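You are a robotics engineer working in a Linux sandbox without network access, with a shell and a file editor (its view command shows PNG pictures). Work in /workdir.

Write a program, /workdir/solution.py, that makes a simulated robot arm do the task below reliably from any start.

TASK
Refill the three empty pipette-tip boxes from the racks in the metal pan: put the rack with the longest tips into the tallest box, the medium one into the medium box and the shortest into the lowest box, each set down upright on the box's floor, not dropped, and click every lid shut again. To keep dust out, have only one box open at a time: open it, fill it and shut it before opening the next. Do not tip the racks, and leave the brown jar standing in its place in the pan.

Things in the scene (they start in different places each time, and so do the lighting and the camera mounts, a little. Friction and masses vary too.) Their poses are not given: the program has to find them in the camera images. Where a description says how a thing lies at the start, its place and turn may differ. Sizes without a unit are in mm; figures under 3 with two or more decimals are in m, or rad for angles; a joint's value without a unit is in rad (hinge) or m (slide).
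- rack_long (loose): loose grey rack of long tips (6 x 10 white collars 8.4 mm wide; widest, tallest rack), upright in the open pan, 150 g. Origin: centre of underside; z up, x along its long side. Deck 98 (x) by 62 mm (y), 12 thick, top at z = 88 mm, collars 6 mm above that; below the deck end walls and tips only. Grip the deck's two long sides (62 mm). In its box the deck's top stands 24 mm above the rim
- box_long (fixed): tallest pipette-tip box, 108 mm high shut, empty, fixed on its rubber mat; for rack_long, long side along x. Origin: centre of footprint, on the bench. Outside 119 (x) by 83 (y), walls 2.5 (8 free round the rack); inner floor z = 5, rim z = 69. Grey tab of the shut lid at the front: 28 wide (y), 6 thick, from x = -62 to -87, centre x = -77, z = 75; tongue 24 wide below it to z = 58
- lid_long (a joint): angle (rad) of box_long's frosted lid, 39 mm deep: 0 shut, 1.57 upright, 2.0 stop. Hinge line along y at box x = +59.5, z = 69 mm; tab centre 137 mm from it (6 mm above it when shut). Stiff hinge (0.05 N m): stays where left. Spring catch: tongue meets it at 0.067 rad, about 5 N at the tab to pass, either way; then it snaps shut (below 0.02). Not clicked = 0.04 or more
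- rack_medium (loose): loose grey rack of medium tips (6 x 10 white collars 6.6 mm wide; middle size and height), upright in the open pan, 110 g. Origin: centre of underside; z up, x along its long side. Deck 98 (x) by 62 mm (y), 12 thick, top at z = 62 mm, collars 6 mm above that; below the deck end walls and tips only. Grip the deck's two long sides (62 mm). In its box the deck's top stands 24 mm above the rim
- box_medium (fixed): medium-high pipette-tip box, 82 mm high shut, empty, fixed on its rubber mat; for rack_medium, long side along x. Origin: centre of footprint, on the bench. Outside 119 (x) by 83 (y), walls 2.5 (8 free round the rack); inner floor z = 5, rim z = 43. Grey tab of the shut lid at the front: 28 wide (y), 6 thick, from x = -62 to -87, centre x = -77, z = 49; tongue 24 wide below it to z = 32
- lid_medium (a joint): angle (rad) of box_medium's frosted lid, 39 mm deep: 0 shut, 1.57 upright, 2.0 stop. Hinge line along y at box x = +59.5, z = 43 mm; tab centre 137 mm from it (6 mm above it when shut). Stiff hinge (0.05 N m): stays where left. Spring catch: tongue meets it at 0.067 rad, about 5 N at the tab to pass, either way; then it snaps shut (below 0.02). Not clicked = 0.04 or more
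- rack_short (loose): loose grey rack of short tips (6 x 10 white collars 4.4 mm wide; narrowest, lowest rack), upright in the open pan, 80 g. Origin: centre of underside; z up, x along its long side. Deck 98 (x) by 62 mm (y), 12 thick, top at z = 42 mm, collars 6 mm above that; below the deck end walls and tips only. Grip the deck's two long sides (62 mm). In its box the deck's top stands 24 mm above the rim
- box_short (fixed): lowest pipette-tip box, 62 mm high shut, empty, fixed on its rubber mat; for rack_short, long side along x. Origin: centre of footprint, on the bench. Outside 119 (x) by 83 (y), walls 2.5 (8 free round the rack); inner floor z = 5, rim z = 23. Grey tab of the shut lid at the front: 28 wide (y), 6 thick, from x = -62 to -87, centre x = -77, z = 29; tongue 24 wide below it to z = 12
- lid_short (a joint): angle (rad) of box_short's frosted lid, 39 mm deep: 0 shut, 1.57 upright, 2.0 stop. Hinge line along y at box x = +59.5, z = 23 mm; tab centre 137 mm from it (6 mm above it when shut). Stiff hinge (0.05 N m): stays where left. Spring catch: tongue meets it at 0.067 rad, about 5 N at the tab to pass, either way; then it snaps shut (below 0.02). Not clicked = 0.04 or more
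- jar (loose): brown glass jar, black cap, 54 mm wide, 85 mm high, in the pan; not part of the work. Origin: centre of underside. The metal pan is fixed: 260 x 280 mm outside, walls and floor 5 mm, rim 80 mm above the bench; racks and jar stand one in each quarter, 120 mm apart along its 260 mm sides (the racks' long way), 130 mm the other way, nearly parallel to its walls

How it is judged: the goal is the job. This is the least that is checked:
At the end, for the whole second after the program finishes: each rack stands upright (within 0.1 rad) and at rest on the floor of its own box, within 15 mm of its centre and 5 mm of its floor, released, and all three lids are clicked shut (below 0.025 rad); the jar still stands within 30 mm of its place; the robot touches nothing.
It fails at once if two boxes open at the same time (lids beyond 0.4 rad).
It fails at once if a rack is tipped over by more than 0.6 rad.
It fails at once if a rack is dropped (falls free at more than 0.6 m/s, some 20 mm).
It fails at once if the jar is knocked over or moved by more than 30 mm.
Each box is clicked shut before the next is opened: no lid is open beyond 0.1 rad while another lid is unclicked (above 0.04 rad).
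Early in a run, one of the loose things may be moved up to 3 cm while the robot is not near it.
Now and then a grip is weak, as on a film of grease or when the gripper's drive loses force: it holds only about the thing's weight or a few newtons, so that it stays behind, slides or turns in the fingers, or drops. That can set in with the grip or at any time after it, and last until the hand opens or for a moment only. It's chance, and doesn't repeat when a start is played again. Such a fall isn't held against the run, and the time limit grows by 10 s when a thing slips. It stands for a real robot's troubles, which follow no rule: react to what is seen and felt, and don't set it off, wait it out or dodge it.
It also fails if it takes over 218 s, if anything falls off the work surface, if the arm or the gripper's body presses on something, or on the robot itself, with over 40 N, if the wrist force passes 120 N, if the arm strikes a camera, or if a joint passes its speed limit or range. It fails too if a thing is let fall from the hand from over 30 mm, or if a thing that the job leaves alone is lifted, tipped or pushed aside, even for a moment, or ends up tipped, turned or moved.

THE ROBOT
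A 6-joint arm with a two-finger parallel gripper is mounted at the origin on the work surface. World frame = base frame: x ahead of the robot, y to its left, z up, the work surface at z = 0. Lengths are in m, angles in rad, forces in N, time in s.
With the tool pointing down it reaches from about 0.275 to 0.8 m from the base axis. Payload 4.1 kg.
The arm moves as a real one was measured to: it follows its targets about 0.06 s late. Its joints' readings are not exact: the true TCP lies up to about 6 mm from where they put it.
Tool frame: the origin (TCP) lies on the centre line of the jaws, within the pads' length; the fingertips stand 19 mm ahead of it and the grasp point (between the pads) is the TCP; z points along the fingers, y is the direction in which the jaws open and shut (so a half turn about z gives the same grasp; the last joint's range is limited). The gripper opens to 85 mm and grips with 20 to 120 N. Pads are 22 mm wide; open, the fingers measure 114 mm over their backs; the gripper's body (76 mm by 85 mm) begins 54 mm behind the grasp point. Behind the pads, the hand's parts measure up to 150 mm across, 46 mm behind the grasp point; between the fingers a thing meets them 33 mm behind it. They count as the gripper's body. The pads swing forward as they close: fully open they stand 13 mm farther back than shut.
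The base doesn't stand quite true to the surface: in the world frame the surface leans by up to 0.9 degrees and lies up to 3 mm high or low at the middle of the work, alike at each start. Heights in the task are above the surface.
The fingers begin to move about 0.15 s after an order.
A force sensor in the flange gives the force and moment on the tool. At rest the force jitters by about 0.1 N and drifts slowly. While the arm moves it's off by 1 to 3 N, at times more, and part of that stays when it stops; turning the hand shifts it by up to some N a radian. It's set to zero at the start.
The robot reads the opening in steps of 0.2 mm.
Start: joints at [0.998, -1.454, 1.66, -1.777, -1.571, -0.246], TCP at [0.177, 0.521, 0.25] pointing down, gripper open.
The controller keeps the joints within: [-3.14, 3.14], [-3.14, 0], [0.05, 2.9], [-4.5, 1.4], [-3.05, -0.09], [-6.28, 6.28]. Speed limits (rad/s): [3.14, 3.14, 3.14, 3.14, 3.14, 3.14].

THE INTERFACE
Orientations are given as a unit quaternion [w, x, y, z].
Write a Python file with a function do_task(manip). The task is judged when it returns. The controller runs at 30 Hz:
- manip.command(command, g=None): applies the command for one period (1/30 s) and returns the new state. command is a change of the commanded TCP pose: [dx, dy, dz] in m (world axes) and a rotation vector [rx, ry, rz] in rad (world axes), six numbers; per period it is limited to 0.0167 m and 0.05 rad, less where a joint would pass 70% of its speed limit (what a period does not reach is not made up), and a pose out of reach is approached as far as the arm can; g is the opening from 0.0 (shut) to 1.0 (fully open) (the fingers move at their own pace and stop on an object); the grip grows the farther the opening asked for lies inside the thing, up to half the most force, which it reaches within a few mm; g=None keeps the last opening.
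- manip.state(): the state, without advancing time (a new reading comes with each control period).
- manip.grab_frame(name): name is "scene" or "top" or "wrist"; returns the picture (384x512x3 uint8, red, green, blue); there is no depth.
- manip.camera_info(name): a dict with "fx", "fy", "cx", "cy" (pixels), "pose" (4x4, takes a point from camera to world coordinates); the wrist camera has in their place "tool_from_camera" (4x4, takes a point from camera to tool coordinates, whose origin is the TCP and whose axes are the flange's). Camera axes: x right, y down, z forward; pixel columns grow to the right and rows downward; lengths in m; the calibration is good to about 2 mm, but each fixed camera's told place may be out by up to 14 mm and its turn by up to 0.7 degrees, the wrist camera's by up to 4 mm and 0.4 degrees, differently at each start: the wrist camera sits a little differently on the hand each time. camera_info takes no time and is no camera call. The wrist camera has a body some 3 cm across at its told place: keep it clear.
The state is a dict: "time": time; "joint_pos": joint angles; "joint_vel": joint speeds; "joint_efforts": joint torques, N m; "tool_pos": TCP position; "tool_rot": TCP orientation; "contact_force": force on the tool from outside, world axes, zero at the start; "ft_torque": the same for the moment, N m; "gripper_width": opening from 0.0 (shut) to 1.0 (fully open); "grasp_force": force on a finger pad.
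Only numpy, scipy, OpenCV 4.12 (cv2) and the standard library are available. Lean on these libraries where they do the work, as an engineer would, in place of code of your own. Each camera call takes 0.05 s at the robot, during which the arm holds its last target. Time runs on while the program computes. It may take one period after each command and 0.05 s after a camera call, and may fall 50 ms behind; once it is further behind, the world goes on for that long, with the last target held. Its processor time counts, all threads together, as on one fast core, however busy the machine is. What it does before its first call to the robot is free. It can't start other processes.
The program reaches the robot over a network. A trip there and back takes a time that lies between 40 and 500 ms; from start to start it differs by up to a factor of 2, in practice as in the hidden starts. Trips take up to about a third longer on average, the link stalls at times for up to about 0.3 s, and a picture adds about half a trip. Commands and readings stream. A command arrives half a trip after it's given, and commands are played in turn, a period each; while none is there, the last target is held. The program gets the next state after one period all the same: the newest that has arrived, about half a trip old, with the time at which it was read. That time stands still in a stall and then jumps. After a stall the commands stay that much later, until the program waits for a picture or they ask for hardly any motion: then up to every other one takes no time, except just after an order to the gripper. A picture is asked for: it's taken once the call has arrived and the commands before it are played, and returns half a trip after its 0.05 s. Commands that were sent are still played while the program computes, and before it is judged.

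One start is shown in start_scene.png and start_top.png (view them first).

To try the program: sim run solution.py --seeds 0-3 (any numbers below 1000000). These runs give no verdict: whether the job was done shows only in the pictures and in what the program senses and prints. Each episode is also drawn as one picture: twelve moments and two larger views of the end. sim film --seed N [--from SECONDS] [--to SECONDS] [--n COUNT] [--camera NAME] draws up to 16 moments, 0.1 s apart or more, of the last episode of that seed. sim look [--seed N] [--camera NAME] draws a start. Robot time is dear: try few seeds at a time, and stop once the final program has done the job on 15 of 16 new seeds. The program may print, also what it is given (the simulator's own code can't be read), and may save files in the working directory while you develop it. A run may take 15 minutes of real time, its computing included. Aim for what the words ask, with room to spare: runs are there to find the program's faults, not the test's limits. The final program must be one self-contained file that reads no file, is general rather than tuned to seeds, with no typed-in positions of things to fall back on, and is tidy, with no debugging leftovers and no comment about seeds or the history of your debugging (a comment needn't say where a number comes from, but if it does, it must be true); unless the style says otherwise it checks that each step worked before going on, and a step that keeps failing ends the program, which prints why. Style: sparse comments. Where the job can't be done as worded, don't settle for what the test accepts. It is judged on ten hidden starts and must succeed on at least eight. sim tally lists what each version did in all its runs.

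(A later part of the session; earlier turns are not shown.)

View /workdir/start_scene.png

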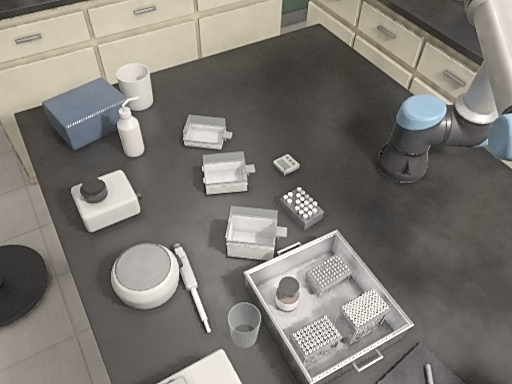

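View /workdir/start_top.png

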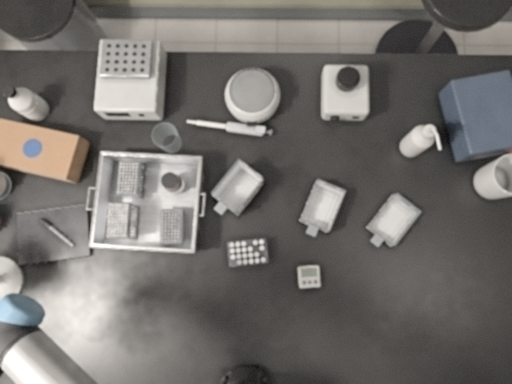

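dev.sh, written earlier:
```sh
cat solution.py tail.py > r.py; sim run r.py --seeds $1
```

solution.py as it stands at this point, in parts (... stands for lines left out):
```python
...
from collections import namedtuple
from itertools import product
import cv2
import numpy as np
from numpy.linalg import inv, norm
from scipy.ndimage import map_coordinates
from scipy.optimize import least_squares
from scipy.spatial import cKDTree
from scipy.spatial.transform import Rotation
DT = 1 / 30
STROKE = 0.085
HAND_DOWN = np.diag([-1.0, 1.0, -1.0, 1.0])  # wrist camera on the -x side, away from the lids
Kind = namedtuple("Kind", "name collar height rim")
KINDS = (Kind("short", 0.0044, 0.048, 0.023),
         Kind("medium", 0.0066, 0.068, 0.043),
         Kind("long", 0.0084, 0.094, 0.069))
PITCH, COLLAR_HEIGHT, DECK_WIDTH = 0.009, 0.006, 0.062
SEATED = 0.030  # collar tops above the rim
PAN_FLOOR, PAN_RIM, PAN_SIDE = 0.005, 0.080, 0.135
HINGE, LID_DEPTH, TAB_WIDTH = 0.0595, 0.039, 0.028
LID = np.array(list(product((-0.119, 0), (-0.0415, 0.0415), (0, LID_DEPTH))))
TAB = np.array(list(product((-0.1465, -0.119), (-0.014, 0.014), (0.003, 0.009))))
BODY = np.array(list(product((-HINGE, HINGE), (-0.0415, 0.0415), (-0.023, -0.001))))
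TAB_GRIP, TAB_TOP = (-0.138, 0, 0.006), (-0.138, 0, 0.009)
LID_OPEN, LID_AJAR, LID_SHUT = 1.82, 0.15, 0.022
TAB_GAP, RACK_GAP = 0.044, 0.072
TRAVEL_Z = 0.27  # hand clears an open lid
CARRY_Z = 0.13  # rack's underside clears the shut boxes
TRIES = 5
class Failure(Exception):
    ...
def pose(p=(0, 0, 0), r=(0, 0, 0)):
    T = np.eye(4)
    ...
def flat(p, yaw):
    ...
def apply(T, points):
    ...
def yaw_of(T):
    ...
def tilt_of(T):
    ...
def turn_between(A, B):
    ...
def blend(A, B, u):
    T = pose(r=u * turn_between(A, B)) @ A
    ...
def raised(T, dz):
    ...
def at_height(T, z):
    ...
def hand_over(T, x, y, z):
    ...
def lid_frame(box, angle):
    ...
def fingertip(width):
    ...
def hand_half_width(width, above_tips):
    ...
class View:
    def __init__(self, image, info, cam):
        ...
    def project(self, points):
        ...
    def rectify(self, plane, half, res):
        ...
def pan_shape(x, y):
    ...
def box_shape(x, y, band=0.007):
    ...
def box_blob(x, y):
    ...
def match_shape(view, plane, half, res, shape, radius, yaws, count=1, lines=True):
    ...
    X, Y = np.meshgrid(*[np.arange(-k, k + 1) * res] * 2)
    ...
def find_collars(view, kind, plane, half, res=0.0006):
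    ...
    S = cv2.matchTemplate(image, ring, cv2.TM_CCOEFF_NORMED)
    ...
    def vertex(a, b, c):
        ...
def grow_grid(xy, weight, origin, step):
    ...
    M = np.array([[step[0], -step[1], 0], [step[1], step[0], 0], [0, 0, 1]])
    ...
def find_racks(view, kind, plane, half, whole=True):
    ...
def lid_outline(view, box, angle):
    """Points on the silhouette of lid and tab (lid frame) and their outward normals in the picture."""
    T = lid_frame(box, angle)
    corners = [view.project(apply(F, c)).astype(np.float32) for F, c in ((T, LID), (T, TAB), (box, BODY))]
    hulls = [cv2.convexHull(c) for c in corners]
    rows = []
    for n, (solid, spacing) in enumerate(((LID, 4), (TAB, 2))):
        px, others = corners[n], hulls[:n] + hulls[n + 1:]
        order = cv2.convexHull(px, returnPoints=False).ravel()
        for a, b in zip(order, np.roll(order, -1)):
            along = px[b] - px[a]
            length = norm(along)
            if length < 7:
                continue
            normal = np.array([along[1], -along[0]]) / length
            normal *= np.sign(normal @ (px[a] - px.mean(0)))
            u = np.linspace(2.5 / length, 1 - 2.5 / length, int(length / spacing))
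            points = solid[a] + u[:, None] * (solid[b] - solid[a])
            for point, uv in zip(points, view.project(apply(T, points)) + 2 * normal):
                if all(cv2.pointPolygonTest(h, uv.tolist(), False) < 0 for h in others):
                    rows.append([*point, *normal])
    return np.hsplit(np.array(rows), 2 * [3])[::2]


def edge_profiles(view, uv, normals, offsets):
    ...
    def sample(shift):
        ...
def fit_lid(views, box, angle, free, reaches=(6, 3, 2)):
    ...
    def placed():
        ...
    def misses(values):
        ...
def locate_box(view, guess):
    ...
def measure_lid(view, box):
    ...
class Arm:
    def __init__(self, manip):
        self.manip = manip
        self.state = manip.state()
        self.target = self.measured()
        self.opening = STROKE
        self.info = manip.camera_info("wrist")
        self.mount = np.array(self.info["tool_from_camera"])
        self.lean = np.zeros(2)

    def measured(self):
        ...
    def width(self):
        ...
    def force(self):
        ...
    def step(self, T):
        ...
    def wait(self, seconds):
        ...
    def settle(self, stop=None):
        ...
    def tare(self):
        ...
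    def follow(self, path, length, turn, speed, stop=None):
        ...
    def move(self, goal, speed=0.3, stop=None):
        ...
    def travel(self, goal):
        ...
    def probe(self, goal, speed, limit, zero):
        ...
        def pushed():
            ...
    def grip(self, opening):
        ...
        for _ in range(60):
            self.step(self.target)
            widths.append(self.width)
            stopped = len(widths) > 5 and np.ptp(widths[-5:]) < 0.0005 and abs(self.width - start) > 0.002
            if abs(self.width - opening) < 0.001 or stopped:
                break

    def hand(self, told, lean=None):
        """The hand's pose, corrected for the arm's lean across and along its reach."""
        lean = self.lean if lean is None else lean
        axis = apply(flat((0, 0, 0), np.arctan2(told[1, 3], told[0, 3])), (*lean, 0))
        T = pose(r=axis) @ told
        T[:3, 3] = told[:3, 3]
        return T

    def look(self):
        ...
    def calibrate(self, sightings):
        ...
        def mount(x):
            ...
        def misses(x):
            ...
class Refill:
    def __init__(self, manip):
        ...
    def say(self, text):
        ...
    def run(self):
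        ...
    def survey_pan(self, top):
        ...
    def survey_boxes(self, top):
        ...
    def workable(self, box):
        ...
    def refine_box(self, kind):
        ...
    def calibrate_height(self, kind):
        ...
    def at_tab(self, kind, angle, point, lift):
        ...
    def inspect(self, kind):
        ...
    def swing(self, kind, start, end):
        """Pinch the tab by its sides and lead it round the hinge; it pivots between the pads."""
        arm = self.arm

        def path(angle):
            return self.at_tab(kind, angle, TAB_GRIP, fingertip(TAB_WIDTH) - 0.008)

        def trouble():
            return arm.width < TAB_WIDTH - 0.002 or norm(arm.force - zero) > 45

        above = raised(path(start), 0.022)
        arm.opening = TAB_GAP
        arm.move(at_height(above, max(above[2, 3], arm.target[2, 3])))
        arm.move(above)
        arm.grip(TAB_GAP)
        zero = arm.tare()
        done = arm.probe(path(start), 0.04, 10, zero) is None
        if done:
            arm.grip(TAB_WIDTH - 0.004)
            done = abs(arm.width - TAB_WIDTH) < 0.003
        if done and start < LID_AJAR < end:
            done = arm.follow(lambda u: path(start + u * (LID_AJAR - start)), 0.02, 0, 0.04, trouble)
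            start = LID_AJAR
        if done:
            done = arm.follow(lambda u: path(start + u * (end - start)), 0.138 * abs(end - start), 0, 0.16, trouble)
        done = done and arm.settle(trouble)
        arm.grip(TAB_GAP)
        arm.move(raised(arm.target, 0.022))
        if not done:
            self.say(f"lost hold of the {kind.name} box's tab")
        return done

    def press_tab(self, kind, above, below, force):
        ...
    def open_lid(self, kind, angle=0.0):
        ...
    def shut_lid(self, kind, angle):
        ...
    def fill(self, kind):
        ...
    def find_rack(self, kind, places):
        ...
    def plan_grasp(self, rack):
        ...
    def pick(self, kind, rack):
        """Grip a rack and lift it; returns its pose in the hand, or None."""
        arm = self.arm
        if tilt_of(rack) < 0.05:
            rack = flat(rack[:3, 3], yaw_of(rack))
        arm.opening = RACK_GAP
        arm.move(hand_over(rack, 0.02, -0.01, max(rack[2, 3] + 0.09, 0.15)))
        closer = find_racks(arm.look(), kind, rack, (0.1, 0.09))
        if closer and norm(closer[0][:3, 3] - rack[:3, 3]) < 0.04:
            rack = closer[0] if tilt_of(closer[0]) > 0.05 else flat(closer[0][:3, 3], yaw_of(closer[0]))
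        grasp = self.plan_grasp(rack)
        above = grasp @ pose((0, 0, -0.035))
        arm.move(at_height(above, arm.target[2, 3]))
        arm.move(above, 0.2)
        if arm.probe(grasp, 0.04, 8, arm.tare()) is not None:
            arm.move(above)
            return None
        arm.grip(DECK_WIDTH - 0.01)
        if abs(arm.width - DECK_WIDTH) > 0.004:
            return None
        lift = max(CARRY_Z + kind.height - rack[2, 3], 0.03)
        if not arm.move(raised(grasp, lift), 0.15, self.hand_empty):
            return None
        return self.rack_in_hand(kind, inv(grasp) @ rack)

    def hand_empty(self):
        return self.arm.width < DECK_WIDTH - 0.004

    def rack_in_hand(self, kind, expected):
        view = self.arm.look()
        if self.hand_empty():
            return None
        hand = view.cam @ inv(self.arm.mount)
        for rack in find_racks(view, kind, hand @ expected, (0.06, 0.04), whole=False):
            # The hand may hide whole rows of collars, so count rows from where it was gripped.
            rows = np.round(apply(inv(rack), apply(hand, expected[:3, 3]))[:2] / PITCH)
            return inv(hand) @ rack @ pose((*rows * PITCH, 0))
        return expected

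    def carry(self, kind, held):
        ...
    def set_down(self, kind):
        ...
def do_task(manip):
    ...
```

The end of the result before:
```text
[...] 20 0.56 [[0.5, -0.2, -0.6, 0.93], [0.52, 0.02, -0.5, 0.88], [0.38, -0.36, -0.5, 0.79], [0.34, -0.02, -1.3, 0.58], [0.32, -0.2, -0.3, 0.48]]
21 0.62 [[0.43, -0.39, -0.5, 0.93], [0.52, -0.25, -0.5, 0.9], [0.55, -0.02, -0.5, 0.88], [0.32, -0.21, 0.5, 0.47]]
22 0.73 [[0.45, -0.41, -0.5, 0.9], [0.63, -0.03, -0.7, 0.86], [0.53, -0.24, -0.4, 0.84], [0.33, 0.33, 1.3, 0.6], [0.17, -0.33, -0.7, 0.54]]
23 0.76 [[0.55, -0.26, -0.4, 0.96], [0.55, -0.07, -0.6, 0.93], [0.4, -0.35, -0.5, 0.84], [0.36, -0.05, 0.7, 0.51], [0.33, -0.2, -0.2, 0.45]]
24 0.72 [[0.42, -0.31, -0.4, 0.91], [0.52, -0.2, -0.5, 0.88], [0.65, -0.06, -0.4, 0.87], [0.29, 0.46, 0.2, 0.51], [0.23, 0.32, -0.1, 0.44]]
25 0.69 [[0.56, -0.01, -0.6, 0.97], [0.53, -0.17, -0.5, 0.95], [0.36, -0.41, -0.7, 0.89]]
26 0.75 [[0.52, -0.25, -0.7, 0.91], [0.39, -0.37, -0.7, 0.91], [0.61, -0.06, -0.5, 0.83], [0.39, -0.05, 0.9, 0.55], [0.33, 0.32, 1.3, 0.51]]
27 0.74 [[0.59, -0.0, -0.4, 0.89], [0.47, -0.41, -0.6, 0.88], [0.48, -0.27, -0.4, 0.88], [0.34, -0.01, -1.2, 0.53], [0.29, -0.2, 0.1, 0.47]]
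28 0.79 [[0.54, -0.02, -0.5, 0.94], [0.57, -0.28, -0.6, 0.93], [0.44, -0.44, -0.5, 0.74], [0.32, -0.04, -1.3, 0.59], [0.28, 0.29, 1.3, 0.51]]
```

```bash
cd /workdir; sed -i 's/np.hsplit(np.array(rows), 2 \* \[3\])\[::2\]/np.hsplit(np.array(rows), [3])/' solution.py; bash dev.sh 3
```

```text
seed 3: ran (56.09 s, 2.19 s of it while the program computed)
  peaks (forces smoothed over 0.04 s; joint_speed as a share of its limit): {'wrist_N': 16.84, 'joint_speed': 0.39}
  printed:
             9.0 survey_pan (([-0.5, 1.2, 0.4], [0.013, 0.001, 0.003]), array([-0.0025, -0.0038]), [([58.5, -62.7, -27.5], [0.075, 0.001, 0.005]), ([-62.9, -65.6, -7.3], [0.005, 0.0, 0.004]), ([-60.5, 65.9, 19.8], [-0.052, 0.002, 0.01])])
            11.7 locate_box (([536.6, 9.2, 46.1], [-0.425, 0.0, 0.0]), np.float64(1.0))
            13.5 locate_box (([570.4, -201.0, 70.9], [-0.465, 0.0, 0.0]), np.float64(0.92))
            15.5 locate_box (([401.1, -433.6, 23.8], [-0.348, 0.0, 0.0]), np.float64(0.99))
            24.1 press_tab -2.1
      27.5 s  lost hold of the short box's tab
            29.5 measure_lid [0.093 0.862]
      33.7 s  lost hold of the short box's tab
            35.7 measure_lid [0.093 0.862]
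      40.1 s  lost hold of the short box's tab
            42.1 measure_lid [0.092 0.855]
      46.2 s  lost hold of the short box's tab
            48.3 measure_lid [0.091 0.862]
      52.5 s  lost hold of the short box's tab
            54.6 measure_lid [0.089 0.869]
      54.6 s  stopped: the short box will not open
    tag 218
seed 3 drawn, picture: /workdir/pics/film_4_3.png
1 run
```

```bash
cd /workdir; cat > lg.py <<'E'
import pickle,sys,numpy as np
np.set_printoptions(precision=1,suppress=True,linewidth=200)
d=pickle.load(open(f'data/r{sys.argv[1]}.pkl','rb')); a,b=map(float,sys.argv[2:4]); k=int(sys.argv[4]) if len(sys.argv)>4 else 1
for st,T,g in d['log'][::k]:
    if a<=st['time']<=b: print('%.2f'%st['time'],st['tool_pos']*1e3,(T[:3,3]-st['tool_pos'])*1e3,'F',st['contact_force'],'g %.1f w %.1f gf %.1f'%(g*85,st['gripper_width']*85,st['grasp_force']))
E
cat > fr.py <<'E'
import pickle,sys,numpy as np,cv2
d=pickle.load(open(f'data/r{sys.argv[1]}.pkl','rb')); a,b=map(float,sys.argv[2:4])
L=[cv2.putText(f['im'][...,::-1].copy(),'%.1f'%f['st']['time'],(5,20),0,.7,(0,0,255),2) for f in d['frames'] if a<=f['st']['time']<=b][:16]
L+=[L[0]*0]*(-len(L)%4)
cv2.imwrite('m.png',np.vstack([np.hstack(L[i:i+4]) for i in range(0,len(L),4)]))
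E
python3 lg.py 218 22.5 27.6; python3 fr.py 218 15 36
```

View /workdir/m.png

```text
22.53 [ 327.6 -406.8   55. ] [-0.  -0.  -0.9] F [-1.6 -0.4 -0.1] g 0.0 w 0.0 gf 0.0
22.56 [ 327.6 -406.8   54.8] [-0.   0.  -0.9] F [-1.8 -0.2  0.1] g 0.0 w 0.0 gf 0.0
22.58 [ 327.6 -406.8   54.7] [-0.  -0.  -0.9] F [-1.8 -0.3  0. ] g 0.0 w 0.0 gf 0.0
22.63 [ 327.6 -406.8   54.5] [ 0.   0.  -0.9] F [-1.8 -0.2  0.1] g 0.0 w 0.0 gf 0.0
22.67 [ 327.6 -406.8   54.3] [-0.  -0.  -0.8] F [-1.8 -0.2  0.2] g 0.0 w 0.0 gf 0.0
22.69 [ 327.6 -406.8   54.2] [-0.   0.  -0.9] F [-1.9 -0.3  0.2] g 0.0 w 0.0 gf 0.0
22.73 [ 327.6 -406.8   54. ] [-0.   0.  -0.9] F [-1.7 -0.2 -0.1] g 0.0 w 0.0 gf 0.0
22.76 [ 327.6 -406.8   53.8] [-0.  -0.  -0.9] F [-1.5  0.   0. ] g 0.0 w 0.0 gf 0.0
22.79 [ 327.6 -406.8   53.7] [-0.   0.  -0.9] F [-1.7  0.1  0.1] g 0.0 w 0.0 gf 0.0
22.80 [ 327.6 -406.8   53.6] [-0.  0. -1.] F [-1.7 -0.2 -0.1] g 0.0 w 0.0 gf 0.0
22.83 [ 327.6 -406.8   53.4] [-0. -0. -1.] F [-1.7 -0.1 -0.2] g 0.0 w 0.0 gf 0.0
22.90 [ 327.6 -406.8   53.1] [-0.  -0.  -0.8] F [-1.9  0.  -0. ] g 0.0 w 0.0 gf 0.0
22.93 [ 327.6 -406.8   52.9] [-0.   0.  -0.9] F [-1.5 -0.2 -0. ] g 0.0 w 0.0 gf 0.0
22.97 [ 327.6 -406.8   52.8] [-0.   0.  -0.9] F [-1.5 -0.1  0.1] g 0.0 w 0.0 gf 0.0
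22.98 [ 327.6 -406.8   52.7] [-0. -0. -1.] F [-1.6  0.1  0.1] g 0.0 w 0.0 gf 0.0
23.01 [ 327.6 -406.8   52.6] [ 0.  0. -1.] F [-1.3 -0.3 -0.1] g 0.0 w 0.0 gf 0.0
23.06 [ 327.6 -406.8   52.3] [-0.   0.  -0.9] F [-1.5  0.1 -0.2] g 0.0 w 0.0 gf 0.0
23.09 [ 327.6 -406.8   52.2] [-0.  -0.  -0.9] F [-1.5 -0.2 -0.1] g 0.0 w 0.0 gf 0.0
23.10 [ 327.6 -406.8   52.2] [-0.   0.  -1.1] F [-1.8  0.  -0. ] g 0.0 w 0.0 gf 0.0
23.13 [ 327.6 -406.8   52. ] [-0.   0.  -1.1] F [-1.7 -0.1 -0.2] g 0.0 w 0.0 gf 0.0
23.19 [ 327.6 -406.8   51.7] [-0.  0. -1.] F [-1.5  0.1 -0.3] g 0.0 w 0.0 gf 0.0
23.23 [ 327.6 -406.8   51.5] [-0. -0. -1.] F [-1.3  0.1  0. ] g 0.0 w 0.0 gf 0.0
23.26 [ 327.6 -406.8   51.4] [ 0.   0.  -0.9] F [-1.6  0.1  0.1] g 0.0 w 0.0 gf 0.0
23.27 [ 327.6 -406.8   51.3] [-0.  0. -1.] F [-1.4  0.1 -0.2] g 0.0 w 0.0 gf 0.0
23.31 [ 327.6 -406.8   51.1] [-0. -0. -1.] F [-1.4  0.  -0.1] g 0.0 w 0.0 gf 0.0
23.37 [ 327.6 -406.8   50.8] [ 0.  -0.  -0.9] F [-1.4 -0.3  0.1] g 0.0 w 0.0 gf 0.0
23.39 [ 327.6 -406.8   50.7] [-0.  0. -1.] F [-1.4 -0.2 -0. ] g 0.0 w 0.0 gf 0.0
23.42 [ 327.6 -406.8   50.6] [ 0.  0. -1.] F [-1.5 -0.3 -0.3] g 0.0 w 0.0 gf 0.0
23.45 [ 327.6 -406.8   50.4] [-0. -0. -1.] F [-1.6  0.  -0.4] g 0.0 w 0.0 gf 0.0
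23.49 [ 327.6 -406.8   50.3] [-0.  0. -1.] F [-1.6 -0.1 -0.1] g 0.0 w 0.0 gf 0.0
23.52 [ 327.6 -406.8   50.1] [ 0.  0. -1.] F [-1.5 -0.2 -0.3] g 0.0 w 0.0 gf 0.0
23.55 [ 327.6 -406.8   50. ] [ 0.   0.  -1.1] F [-1.3  0.  -0.2] g 0.0 w 0.0 gf 0.0
23.59 [ 327.6 -406.8   49.8] [-0.  0. -1.] F [-1.6 -0.1 -0.5] g 0.0 w 0.0 gf 0.0
23.62 [ 327.6 -406.8   49.6] [-0. -0. -1.] F [-1.3  0.  -0.3] g 0.0 w 0.0 gf 0.0
23.67 [ 327.6 -406.8   49.4] [-0.  0. -1.] F [-1.7 -0.1 -0.4] g 0.0 w 0.0 gf 0.0
23.70 [ 327.6 -406.8   49.2] [ 0. -0. -1.] F [-1.8  0.  -0.2] g 0.0 w 0.0 gf 0.0
23.73 [ 327.6 -406.8   49.1] [-0.  0. -1.] F [-2.2  0.7  2.5] g 0.0 w 0.0 gf 1.2
23.75 [ 327.6 -406.9   49.1] [-0.   0.1 -1.1] F [-2.7  1.   3.4] g 0.0 w 0.0 gf 1.8
23.76 [ 327.6 -406.9   49. ] [-0.   0.1 -1.3] F [-2.8  1.3  3.9] g 0.0 w 0.0 gf 2.1
23.79 [ 327.6 -406.9   48.9] [ 0.   0.1 -0.5] F [-3.7  2.   5.9] g 0.0 w 0.0 gf 3.1
23.85 [ 327.6 -407.    48.8] [0.  0.1 0.3] F [-4.9  3.2  9.7] g 0.0 w 0.0 gf 4.9
23.89 [ 327.6 -407.    48.7] [0.  0.1 0.6] F [-5.4  4.5 12.2] g 0.0 w 0.0 gf 6.1
23.93 [ 327.5 -407.1   48.6] [0.  0.2 2.4] F [-6.4  5.2 14.3] g 0.0 w 0.0 gf 7.1
23.96 [ 327.5 -407.1   48.5] [0.  0.2 6.3] F [-7.   5.6 16.3] g 0.0 w 0.0 gf 8.1
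23.99 [ 327.5 -407.1   48.5] [ 0.1  0.2 11.6] F [-6.4  5.3 14.8] g 0.0 w 0.0 gf 7.5
24.02 [ 327.5 -407.    48.8] [ 0.   0.2 16.7] F [-4.8  4.3  9.6] g 0.0 w 0.0 gf 4.8
24.05 [ 327.5 -406.9   49.1] [ 0.   0.1 20.2] F [-2.4  1.7  2.1] g 0.0 w 0.0 gf 0.9
24.07 [ 327.6 -406.9   49.3] [-0.   0.1 21.6] F [-1.4 -0.  -1. ] g 0.0 w 0.0 gf 0.0
24.11 [ 327.5 -406.8   50.2] [ 0. -0. 21.] F [-1.6  0.  -2. ] g 44.0 w 0.0 gf 0.0
24.16 [ 327.4 -406.5   54.2] [ 0.2 -0.3 17. ] F [-2.1 -0.6 -2.8] g 44.0 w 0.0 gf 0.0
24.18 [ 327.4 -406.5   57.5] [ 0.2 -0.3 13.6] F [-1.8  0.3 -1.7] g 44.0 w 0.0 gf 0.0
24.22 [ 327.5 -406.6   62.6] [ 0.1 -0.2  8.3] F [-1.3  0.   0.2] g 44.0 w 0.0 gf 0.0
24.25 [ 327.6 -406.9   67.1] [-0.   0.1  1.9] F [-1.1  0.4  1.5] g 44.0 w 0.0 gf 0.0
24.28 [ 327.7 -407.1   70.1] [-0.2  0.3 -4.7] F [-1.4 -0.   1.7] g 44.0 w 0.0 gf 0.0
24.32 [ 327.8 -407.2   71.5] [-0.2  0.4 -9.6] F [-1.8  0.   0.3] g 44.0 w 0.0 gf 0.0
24.36 [ 327.7 -407.1   71.6] [ -0.2   0.2 -11.6] F [-1.9 -0.  -0.5] g 44.0 w 0.0 gf 0.0
24.39 [ 327.7 -407.    71.4] [ -0.1   0.2 -11.7] F [-1.7  0.2 -0.4] g 44.0 w 0.0 gf 0.0
24.43 [ 327.7 -407.    70.9] [ -0.1   0.2 -11.2] F [-2.1 -0.   1. ] g 44.0 w 0.0 gf 0.0
24.46 [ 327.7 -407.1   69.2] [-0.1  0.2 -9.5] F [-2.  -0.2  1.6] g 44.0 w 2.4 gf 0.0
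24.50 [ 327.7 -407.1   65.5] [-0.2  0.3 -5.8] F [-2.  -0.2  1. ] g 44.0 w 8.3 gf 0.0
24.53 [ 327.6 -406.9   62.4] [-0.   0.1 -2.7] F [-1.8 -0.3 -1. ] g 44.0 w 13.3 gf 0.0
24.56 [ 327.5 -406.7   60.8] [ 0.  -0.1 -1.1] F [-2.   0.3 -1.6] g 44.0 w 17.0 gf 0.0
24.59 [ 327.5 -406.6   59.8] [ 0.1 -0.2 -0.1] F [-1.7  0.  -0.6] g 44.0 w 21.9 gf 0.0
24.61 [ 327.5 -406.6   59.5] [ 0.1 -0.2  0.2] F [-1.8  0.1 -0.4] g 44.0 w 24.5 gf 0.0
24.64 [ 327.5 -406.7   59.5] [ 0.1 -0.1  0.2] F [-1.8 -0.3 -0. ] g 44.0 w 29.4 gf 0.0
24.68 [ 327.5 -406.7   59.5] [ 0.  -0.1  0.2] F [-1.7 -0.3 -0. ] g 44.0 w 35.5 gf 0.0
24.72 [ 327.6 -406.8   59.6] [ 0.  -0.   0.1] F [-1.6 -0.1 -0. ] g 44.0 w 40.6 gf 0.0
24.75 [ 327.6 -406.8   59.6] [-0.  -0.   0.1] F [-1.8 -0.2 -0. ] g 44.0 w 43.6 gf 0.0
24.79 [ 327.6 -406.8   59.7] [0. 0. 0.] F [-2.1 -0.2 -0.1] g 44.0 w 44.0 gf 0.0
24.82 [ 327.6 -406.8   59.7] [-0.  0.  0.] F [-1.8 -0.1 -0.2] g 44.0 w 44.0 gf 0.0
24.86 [ 327.6 -406.8   59.7] [-0. -0.  0.] F [-1.8 -0.1 -0.3] g 44.0 w 44.0 gf 0.0
24.89 [ 327.6 -406.8   59.7] [-0.  0.  0.] F [-1.9 -0.2 -0.5] g 44.0 w 44.0 gf 0.0
24.93 [ 327.6 -406.8   59.7] [-0. -0. -0.] F [-1.9 -0.  -0.3] g 44.0 w 44.0 gf 0.0
24.96 [ 327.6 -406.8   59.7] [ 0. -0.  0.] F [-1.9 -0.3 -0.1] g 44.0 w 44.0 gf 0.0
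24.99 [ 327.6 -406.8   59.7] [ 0.  -0.  -0.1] F [-2.  -0.  -0.4] g 44.0 w 44.0 gf 0.0
25.02 [ 327.6 -406.8   59.7] [-0.  -0.  -0.7] F [-1.7 -0.1 -0.2] g 44.0 w 44.0 gf 0.0
25.06 [ 327.6 -406.8   59.7] [-0.  -0.  -1.9] F [-1.9  0.  -0.3] g 44.0 w 44.0 gf 0.0
25.07 [ 327.6 -406.8   59.7] [-0.   0.  -3.2] F [-1.8 -0.2 -0.3] g 44.0 w 44.0 gf 0.0
25.11 [ 327.6 -406.8   59.7] [-0.   0.  -4.5] F [-1.8 -0.  -0.1] g 44.0 w 44.0 gf 0.0
25.16 [ 327.6 -406.9   59.6] [-0.   0.1 -5.7] F [-1.8 -0.2 -0. ] g 44.0 w 44.0 gf 0.0
25.18 [ 327.6 -406.9   59.2] [-0.   0.1 -6.6] F [-1.3 -0.1  0.7] g 44.0 w 44.0 gf 0.0
25.18 [ 327.6 -406.9   59.2] [-0.   0.1 -7.9] F [-1.3 -0.1  0.7] g 44.0 w 44.0 gf 0.0
25.22 [ 327.6 -406.9   58.4] [-0.1  0.1 -8.4] F [-1.3  0.2 -0.4] g 44.0 w 44.0 gf 0.0
25.30 [ 327.6 -406.9   55.8] [-0.   0.1 -7.1] F [-1.6 -0.3  0.2] g 44.0 w 44.0 gf 0.0
25.32 [ 327.6 -406.9   54.8] [-0.   0.1 -7.4] F [-1.7 -0.1  0.5] g 44.0 w 44.0 gf 0.0
25.36 [ 327.6 -406.8   53.5] [-0.   0.  -7.4] F [-1.3 -0.3  0. ] g 44.0 w 44.0 gf 0.0
25.39 [ 327.6 -406.8   52.2] [-0.   0.  -7.4] F [-1.7  0.2  0. ] g 44.0 w 44.0 gf 0.0
25.43 [ 327.6 -406.8   50.9] [ 0.   0.  -7.4] F [-2.1  0.1  0.1] g 44.0 w 44.0 gf 0.0
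25.44 [ 327.6 -406.8   50.2] [-0.  -0.  -8.1] F [-1.8 -0.   0.1] g 44.0 w 44.0 gf 0.0
25.48 [ 327.6 -406.8   48.9] [-0.  0. -8.] F [-1.5 -0.3  0.2] g 44.0 w 44.0 gf 0.0
25.51 [ 327.6 -406.8   47.6] [-0.  0. -8.] F [-2.  -0.4  0.1] g 44.0 w 44.0 gf 0.0
25.54 [ 327.6 -406.8   46.3] [ 0.   0.  -7.9] F [-1.6 -0.  -0.2] g 44.0 w 44.0 gf 0.0
25.59 [ 327.6 -406.8   44.4] [-0.  -0.  -6.6] F [-1.9 -0.3  0.2] g 44.0 w 44.0 gf 0.0
25.62 [ 327.6 -406.8   43.1] [-0.  -0.  -5.4] F [-1.6 -0.6  0.3] g 44.0 w 44.0 gf 0.0
25.66 [ 327.6 -406.8   41.8] [-0.   0.  -4.1] F [-1.6 -0.   0.3] g 44.0 w 44.0 gf 0.0
25.68 [ 327.6 -406.8   41.1] [ 0.   0.  -3.4] F [-1.7 -0.6  0.4] g 44.0 w 44.0 gf 0.0
25.71 [ 327.6 -406.8   39.8] [-0.   0.  -2.1] F [-1.9 -0.5 -0.1] g 44.0 w 44.0 gf 0.0
25.75 [ 327.6 -406.8   38.5] [ 0.  -0.  -0.8] F [-1.8  0.3 -0.6] g 44.0 w 44.0 gf 0.0
25.78 [ 327.5 -406.7   37.8] [ 0.  -0.1 -0.1] F [-1.8  0.1 -0.4] g 44.0 w 44.0 gf 0.0
25.82 [ 327.5 -406.7   37.6] [ 0.  -0.1  0.1] F [-1.6 -0.1 -0.6] g 24.0 w 44.0 gf 0.0
25.86 [ 327.5 -406.8   37.6] [ 0.  -0.   0.1] F [-1.5 -0.2 -0.1] g 24.0 w 44.0 gf 0.0
25.89 [ 327.6 -406.8   37.6] [ 0.  -0.   0.1] F [-1.8  0.1 -0. ] g 24.0 w 44.0 gf 0.0
25.91 [ 327.6 -406.8   37.6] [ 0.  -0.   0.1] F [-1.6 -0.2  0. ] g 24.0 w 44.0 gf 0.0
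25.94 [ 327.6 -406.8   37.6] [-0.  -0.   0.1] F [-1.7 -0.2 -0.3] g 24.0 w 44.0 gf 0.0
26.00 [ 327.6 -406.8   37.7] [-0.  0. -0.] F [-1.7  0.  -0.2] g 24.0 w 44.0 gf 0.0
26.02 [ 327.6 -406.8   37.7] [-0.  0. -0.] F [-1.6  0.  -0.3] g 24.0 w 44.0 gf 0.0
26.04 [ 327.6 -406.8   37.7] [-0. -0.  0.] F [-1.7 -0.1 -0.3] g 24.0 w 44.0 gf 0.0
26.07 [ 327.6 -406.8   37.7] [-0.  0. -0.] F [-1.8 -0.1 -0.2] g 24.0 w 44.0 gf 0.0
26.12 [ 327.6 -406.8   37.7] [-0. -0.  0.] F [-1.8 -0.1 -0.2] g 24.0 w 43.5 gf 0.0
26.17 [ 327.6 -406.8   37.7] [-0.  0. -0.] F [-1.6  0.  -0.2] g 24.0 w 38.1 gf 0.0
26.20 [ 327.6 -406.8   37.7] [-0.  0. -0.] F [-1.8 -0.1 -0.1] g 24.0 w 33.3 gf 0.0
26.23 [ 327.6 -406.8   37.7] [-0. -0. -0.] F [-1.5 -0.1 -0.4] g 24.0 w 29.5 gf 0.0
26.26 [ 327.6 -406.8   37.7] [-0.1 -0.1 -0. ] F [-3.8  4.3  9.1] g 24.0 w 26.1 gf 61.1
26.28 [ 327.6 -406.8   37.8] [-0.  -0.  -0.1] F [-3.3  3.9  6.3] g 24.0 w 26.1 gf 60.9
26.32 [ 327.6 -406.8   37.9] [-0.  -0.1 -0.2] F [-2.9  3.4  5.7] g 24.0 w 26.1 gf 60.8
26.37 [ 327.6 -406.8   37.9] [-0.  -0.1 -0.2] F [-3.2  3.4  5.3] g 24.0 w 26.1 gf 60.8
26.38 [ 327.6 -406.7   37.9] [-0.1 -0.1 -0.2] F [-3.2  3.4  5.4] g 24.0 w 26.1 gf 60.7
26.42 [ 327.6 -406.7   37.8] [-0.  -0.1 -0.2] F [-3.1  3.4  5.1] g 24.0 w 26.1 gf 60.7
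26.45 [ 327.6 -406.8   37.9] [-0.1 -0.1 -0.1] F [-3.1  3.5  5.3] g 24.0 w 26.1 gf 60.7
26.48 [ 327.6 -406.8   37.9] [-0.  -0.1  0.6] F [-3.1  3.4  5.3] g 24.0 w 26.1 gf 60.7
26.52 [ 327.6 -406.7   37.9] [ 0.  -0.1  1.9] F [-3.3  3.4  5.3] g 24.0 w 26.1 gf 60.7
26.56 [ 327.6 -406.8   37.9] [ 0.1 -0.1  3.3] F [-3.3  3.4  5.2] g 24.0 w 26.1 gf 60.7
26.58 [ 327.6 -406.7   37.8] [ 0.2 -0.2  4.7] F [-3.4  3.4  5.4] g 24.0 w 26.1 gf 60.7
26.62 [ 327.6 -406.7   37.9] [ 0.3 -0.2  6. ] F [-2.9  3.1  4.7] g 24.0 w 26.1 gf 60.7
26.65 [ 327.6 -406.7   38.1] [ 0.4 -0.3  7.2] F [-1.8  1.6 -0.4] g 24.0 w 26.1 gf 60.2
26.68 [ 327.7 -406.6   38.5] [ 0.5 -0.5  8.2] F [-0.4  0.7 -2. ] g 24.0 w 26.1 gf 60.0
26.71 [ 327.7 -406.6   39.4] [ 0.6 -0.6  8.6] F [ 0.6 -0.5 -6.1] g 24.0 w 26.1 gf 59.5
26.76 [ 327.9 -406.5   41.1] [ 0.7 -0.7  8.3] F [  4.3  -5.2 -20.2] g 24.0 w 26.0 gf 60.1
26.79 [ 327.9 -406.5   42.3] [ 0.8 -0.7  8.4] F [  2.2  -3.8 -11. ] g 44.0 w 26.0 gf 61.3
26.82 [ 328.  -406.6   43.4] [ 0.7 -0.7  7.4] F [ 2.  -1.2 -5.3] g 44.0 w 26.0 gf 62.1
26.85 [ 328.2 -406.7   45. ] [ 0.5 -0.5  5.8] F [ 1.1 -0.3 -4.6] g 44.0 w 26.0 gf 62.1
26.89 [ 328.3 -406.8   46.7] [ 0.4 -0.5  4. ] F [ 1.9 -1.  -5.6] g 44.0 w 26.0 gf 62.0
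26.93 [ 328.5 -406.8   48.4] [ 0.2 -0.4  2.3] F [ 2.2 -1.3 -6.9] g 44.0 w 26.0 gf 61.9
26.97 [ 328.6 -406.9   49.7] [ 0.1 -0.3  1.1] F [ 1.5 -0.7 -6.3] g 44.0 w 26.0 gf 61.8
27.00 [ 328.7 -406.9   50.3] [-0.  -0.3  0.5] F [ 1.8 -0.8 -6.1] g 44.0 w 26.0 gf 61.9
27.03 [ 328.8 -406.9   50.5] [-0.1 -0.3  0.3] F [ 2.  -1.1 -6.7] g 44.0 w 26.0 gf 61.9
27.07 [ 328.8 -406.9   50.5] [-0.1 -0.3  0.3] F [ 2.2 -1.5 -6.6] g 44.0 w 26.0 gf 61.9
27.10 [ 328.8 -406.9   50.5] [-0.1 -0.3  0.3] F [ 1.9 -0.5 -3.7] g 44.0 w 27.4 gf 19.6
27.12 [ 328.8 -407.1   50.6] [-0.1 -0.2  0.2] F [-1.9 -0.2 -0.3] g 44.0 w 30.7 gf 0.0
27.16 [ 328.7 -407.2   50.7] [-0.1 -0.1  0.1] F [-1.9 -0.4 -0.6] g 44.0 w 35.5 gf 0.0
27.19 [ 328.7 -407.2   50.7] [-0. -0.  0.] F [-1.9 -0.2 -0.6] g 44.0 w 40.4 gf 0.0
27.23 [ 328.7 -407.2   50.7] [-0. -0.  0.] F [-1.6 -0.1 -0.4] g 44.0 w 43.6 gf 0.0
27.26 [ 328.7 -407.2   50.7] [-0. -0.  0.] F [-1.7 -0.4 -0.8] g 44.0 w 44.0 gf 0.0
27.29 [ 328.7 -407.2   50.8] [-0.  -0.   0.2] F [-1.8 -0.2 -0.6] g 44.0 w 44.0 gf 0.0
27.32 [ 328.7 -407.2   50.8] [-0.  -0.   1.9] F [-1.7 -0.2 -0.8] g 44.0 w 44.0 gf 0.0
27.36 [ 328.7 -407.2   50.8] [-0.   0.   5.7] F [-1.6 -0.3 -0.9] g 44.0 w 44.0 gf 0.0
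27.39 [ 328.7 -407.2   50.8] [-0.  0. 11.] F [-1.8  0.  -0.7] g 44.0 w 44.0 gf 0.0
27.43 [ 328.7 -407.2   50.8] [-0.   0.  16.3] F [-1.6 -0.3 -0.7] g 44.0 w 44.0 gf 0.0
27.47 [ 328.7 -407.2   50.9] [ 0.  -0.  19.9] F [-1.5 -0.2 -1.7] g 44.0 w 44.0 gf 0.0
27.50 [ 328.6 -407.1   51.7] [ 0.1 -0.1 20.9] F [-1.7 -0.2 -3. ] g 44.0 w 44.0 gf 0.0
27.52 [ 328.6 -407.    52.6] [ 0.1 -0.3 20.1] F [-2.2 -0.1 -3.7] g 44.0 w 44.0 gf 0.0
27.55 [ 328.5 -406.8   55.7] [ 0.2 -0.4 17.1] F [-2.   0.1 -3.9] g 44.0 w 44.0 gf 0.0
27.57 [ 328.5 -406.9   59.1] [ 0.2 -0.4 14.4] F [-1.3 -0.7 -2.8] g 44.0 w 44.0 gf 0.0
27.60 [ 328.5 -407.    62.9] [ 0.2 -0.3 12.3] F [-1.  -0.4 -1.1] g 44.0 w 44.0 gf 0.0
```

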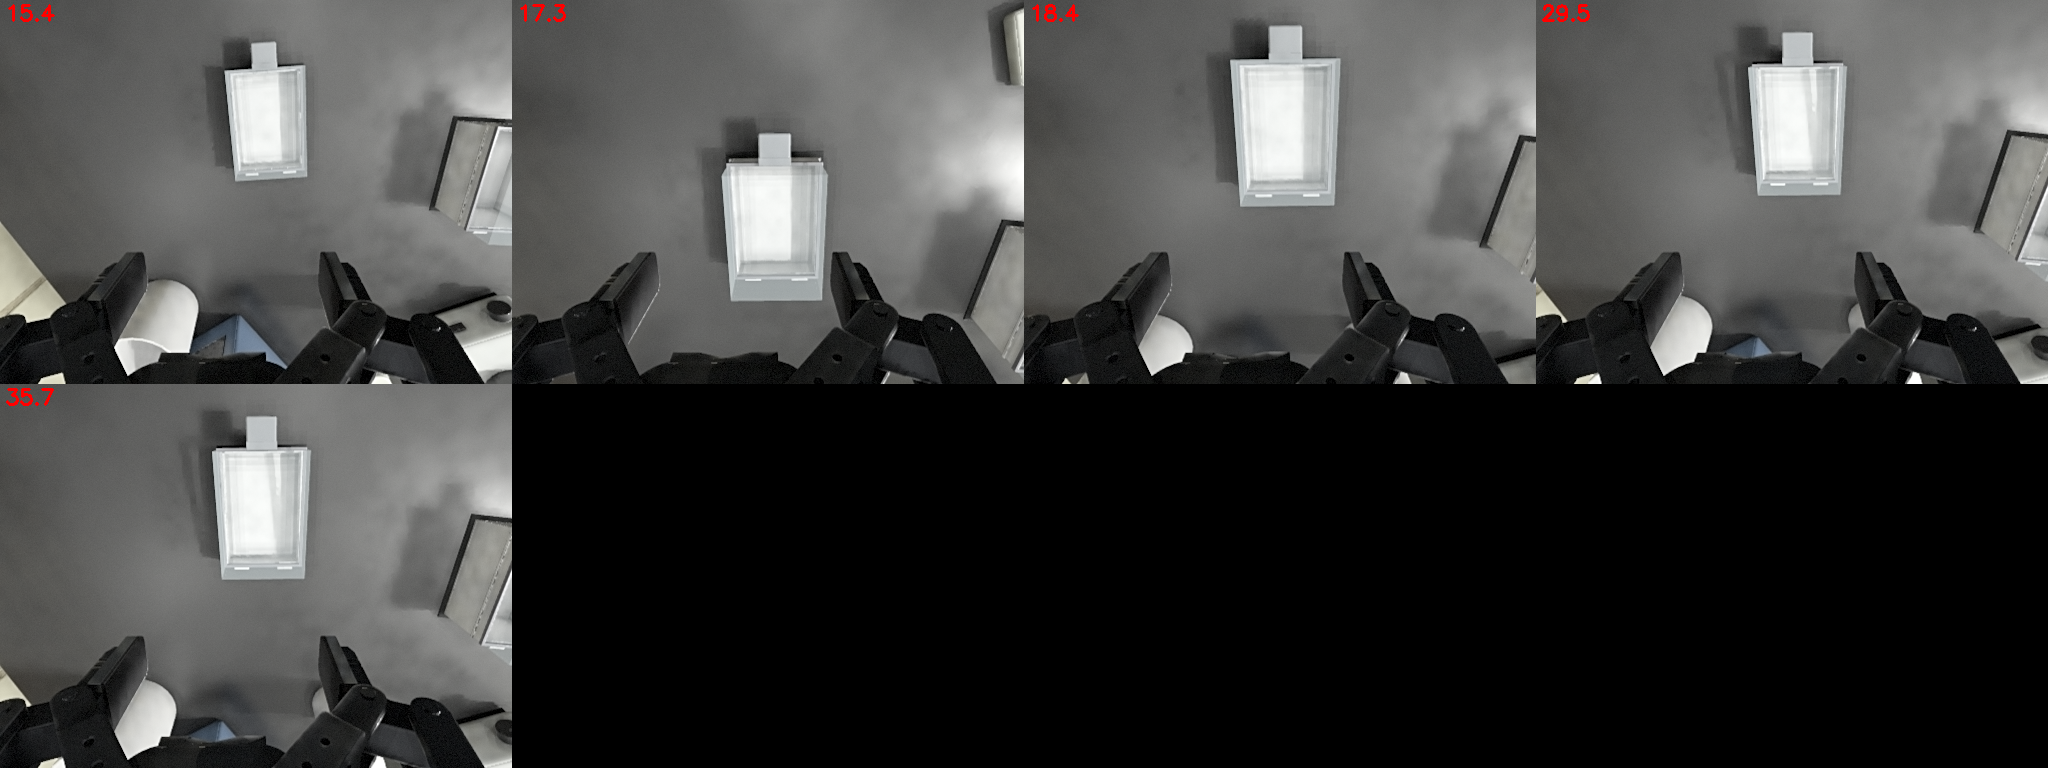

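```bash
cd /workdir; python3 - <<'E'
s=open('solution.py').read()
s=s.replace("return arm.width < TAB_WIDTH - 0.002 or norm","return arm.lost_hold() or norm")
s=s.replace("""        if done:
            arm.grip(TAB_WIDTH - 0.004)
            done = abs(arm.width - TAB_WIDTH) < 0.003
""","""        done = done and arm.hold(TAB_WIDTH)
""")
s=s.replace("""        arm.grip(DECK_WIDTH - 0.01)
        if abs(arm.width - DECK_WIDTH) > 0.004:
""","""        if not arm.hold(DECK_WIDTH):
""")
s=s.replace("""    def hand_empty(self):
        return self.arm.width < DECK_WIDTH - 0.004

""","").replace("self.hand_empty()","self.arm.lost_hold()").replace("self.hand_empty","arm.lost_hold")
s=s.replace("""    def hand(self, told""",'''    def hold(self, width):
        """Close on a thing of this width; False if the fingers stop elsewhere."""
        self.grip(width - 0.01)
        self.held_width = self.width
        return abs(self.width - width) < 0.005

    def lost_hold(self):
        return self.width < self.held_width - 0.003

    def hand(self, told''')
s=s.replace("        self.opening = STROKE\n        self.info","        self.opening = self.held_width = STROKE\n        self.info")
open('solution.py','w').write(s)
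E
bash dev.sh 3
```

```text
seed 3: ran (176.74 s, 3.31 s of it while the program computed)
  peaks (forces smoothed over 0.04 s; joint_speed as a share of its limit): {'wrist_N': 33.8, 'joint_speed': 0.39}
  printed:
             9.0 survey_pan (([-0.5, 1.2, 0.4], [0.013, 0.001, 0.003]), array([-0.0025, -0.0038]), [([58.5, -62.7, -27.5], [0.075, 0.001, 0.005]), ([-62.9, -65.6, -7.3], [0.005, 0.0, 0.004]), ([-60.5, 65.9, 19.8], [-0.052, 0.002, 0.01])])
            11.7 locate_box (([536.6, 9.2, 46.1], [-0.425, 0.0, 0.0]), np.float64(1.0))
            13.4 locate_box (([570.5, -201.0, 70.9], [-0.465, 0.0, 0.0]), np.float64(0.92))
            15.5 locate_box (([401.1, -433.6, 23.8], [-0.348, 0.0, 0.0]), np.float64(0.99))
            24.2 press_tab -2.1
            32.1 measure_lid [1.787 0.575]
      32.1 s  short box open, lid at 1.79 rad
            35.5 find_rack ([531.0, 182.9, 54.3], [0.095, 0.003, 0.011])
            36.8 plan_grasp ([0.0, 0.0, -10.7], ([58.5, -62.6, -27.5], [0.076, 0.0, 0.0]))
            41.5 rack_in_hand ([-0.0, -0.3, -0.7], [-0.001, 0.006, 0.008])
            44.5 rack_in_hand UNSEEN
            50.5 find_rack ([401.5, -433.6, 51.0], [-0.345, 0.006, 0.012])
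      50.5 s  short rack seated, [ 0.1 -0.  -0. ] mm from the centre
            51.5 measure_lid [1.789 0.575]
            60.5 press_tab 8.0
            62.6 measure_lid [0.012 0.946]
            67.3 press_tab -0.2
            69.4 measure_lid [-0.001  0.993]
      69.4 s  short box shut, lid at -0.001 rad
            82.1 measure_lid [1.784 0.526]
      82.1 s  long box open, lid at 1.78 rad
            85.0 find_rack ([409.4, 309.1, 101.8], [-0.033, 0.004, 0.003])
            86.0 plan_grasp ([0.0, 0.0, -10.7], ([-60.6, 66.0, 20.2], [-0.052, 0.0, 0.0]))
            90.8 rack_in_hand ([-0.0, -0.3, -1.0], [-0.001, 0.006, 0.005])
            93.5 rack_in_hand ([0.0, 0.1, -0.1], [-0.0, 0.001, -0.0])
            99.5 find_rack ([571.1, -201.6, 97.9], [-0.461, 0.005, 0.003])
      99.5 s  long rack seated, [ 0.8 -0.4 -0.5] mm from the centre
           100.5 measure_lid [1.785 0.586]
           109.5 press_tab 7.1
           111.6 measure_lid [0.015 0.993]
           116.5 press_tab -0.6
           118.5 measure_lid [-0.  1.]
     118.5 s  long box shut, lid at -0.000 rad
           130.9 measure_lid [1.785 0.483]
           132.1 measure_lid [1.78  0.516]
     132.1 s  medium box open, lid at 1.78 rad
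           133.8 find_rack ([409.5, 177.5, 74.6], [0.025, 0.002, 0.005])
           134.9 plan_grasp ([0.0, 0.0, -10.7], ([-63.0, -65.5, -7.1], [0.005, 0.0, 0.0]))
     138.4 s  lost hold of the medium rack
           140.1 find_rack ([409.6, 177.1, 74.7], [0.014, 0.001, 0.007])
           141.2 plan_grasp ([0.0, 0.0, -10.7], ([-62.9, -66.0, -7.1], [-0.007, 0.0, 0.0]))
           145.8 rack_in_hand ([0.1, -0.3, -0.9], [-0.001, 0.004, 0.006])
           147.4 rack_in_hand ([0.0, 0.0, -0.1], [-0.0, 0.001, 0.001])
           153.6 find_rack ([536.9, 8.8, 73.1], [-0.42, 0.006, 0.008])
     153.6 s  medium rack seated, [ 0.3 -0.3 -0.5] mm from the centre
           154.4 measure_lid [1.785 0.494]
           155.5 measure_lid [1.78  0.473]
           156.8 measure_lid [1.788 0.515]
           166.1 press_tab 7.0
           168.2 measure_lid [0.013 0.959]
           173.0 press_tab -0.6
           175.1 measure_lid [-0.     0.986]
     175.1 s  medium box shut, lid at -0.000 rad
     175.1 s  all three boxes are filled and shut
    tag 218
seed 3 drawn, picture: /workdir/pics/film_5_3.png
1 run
```

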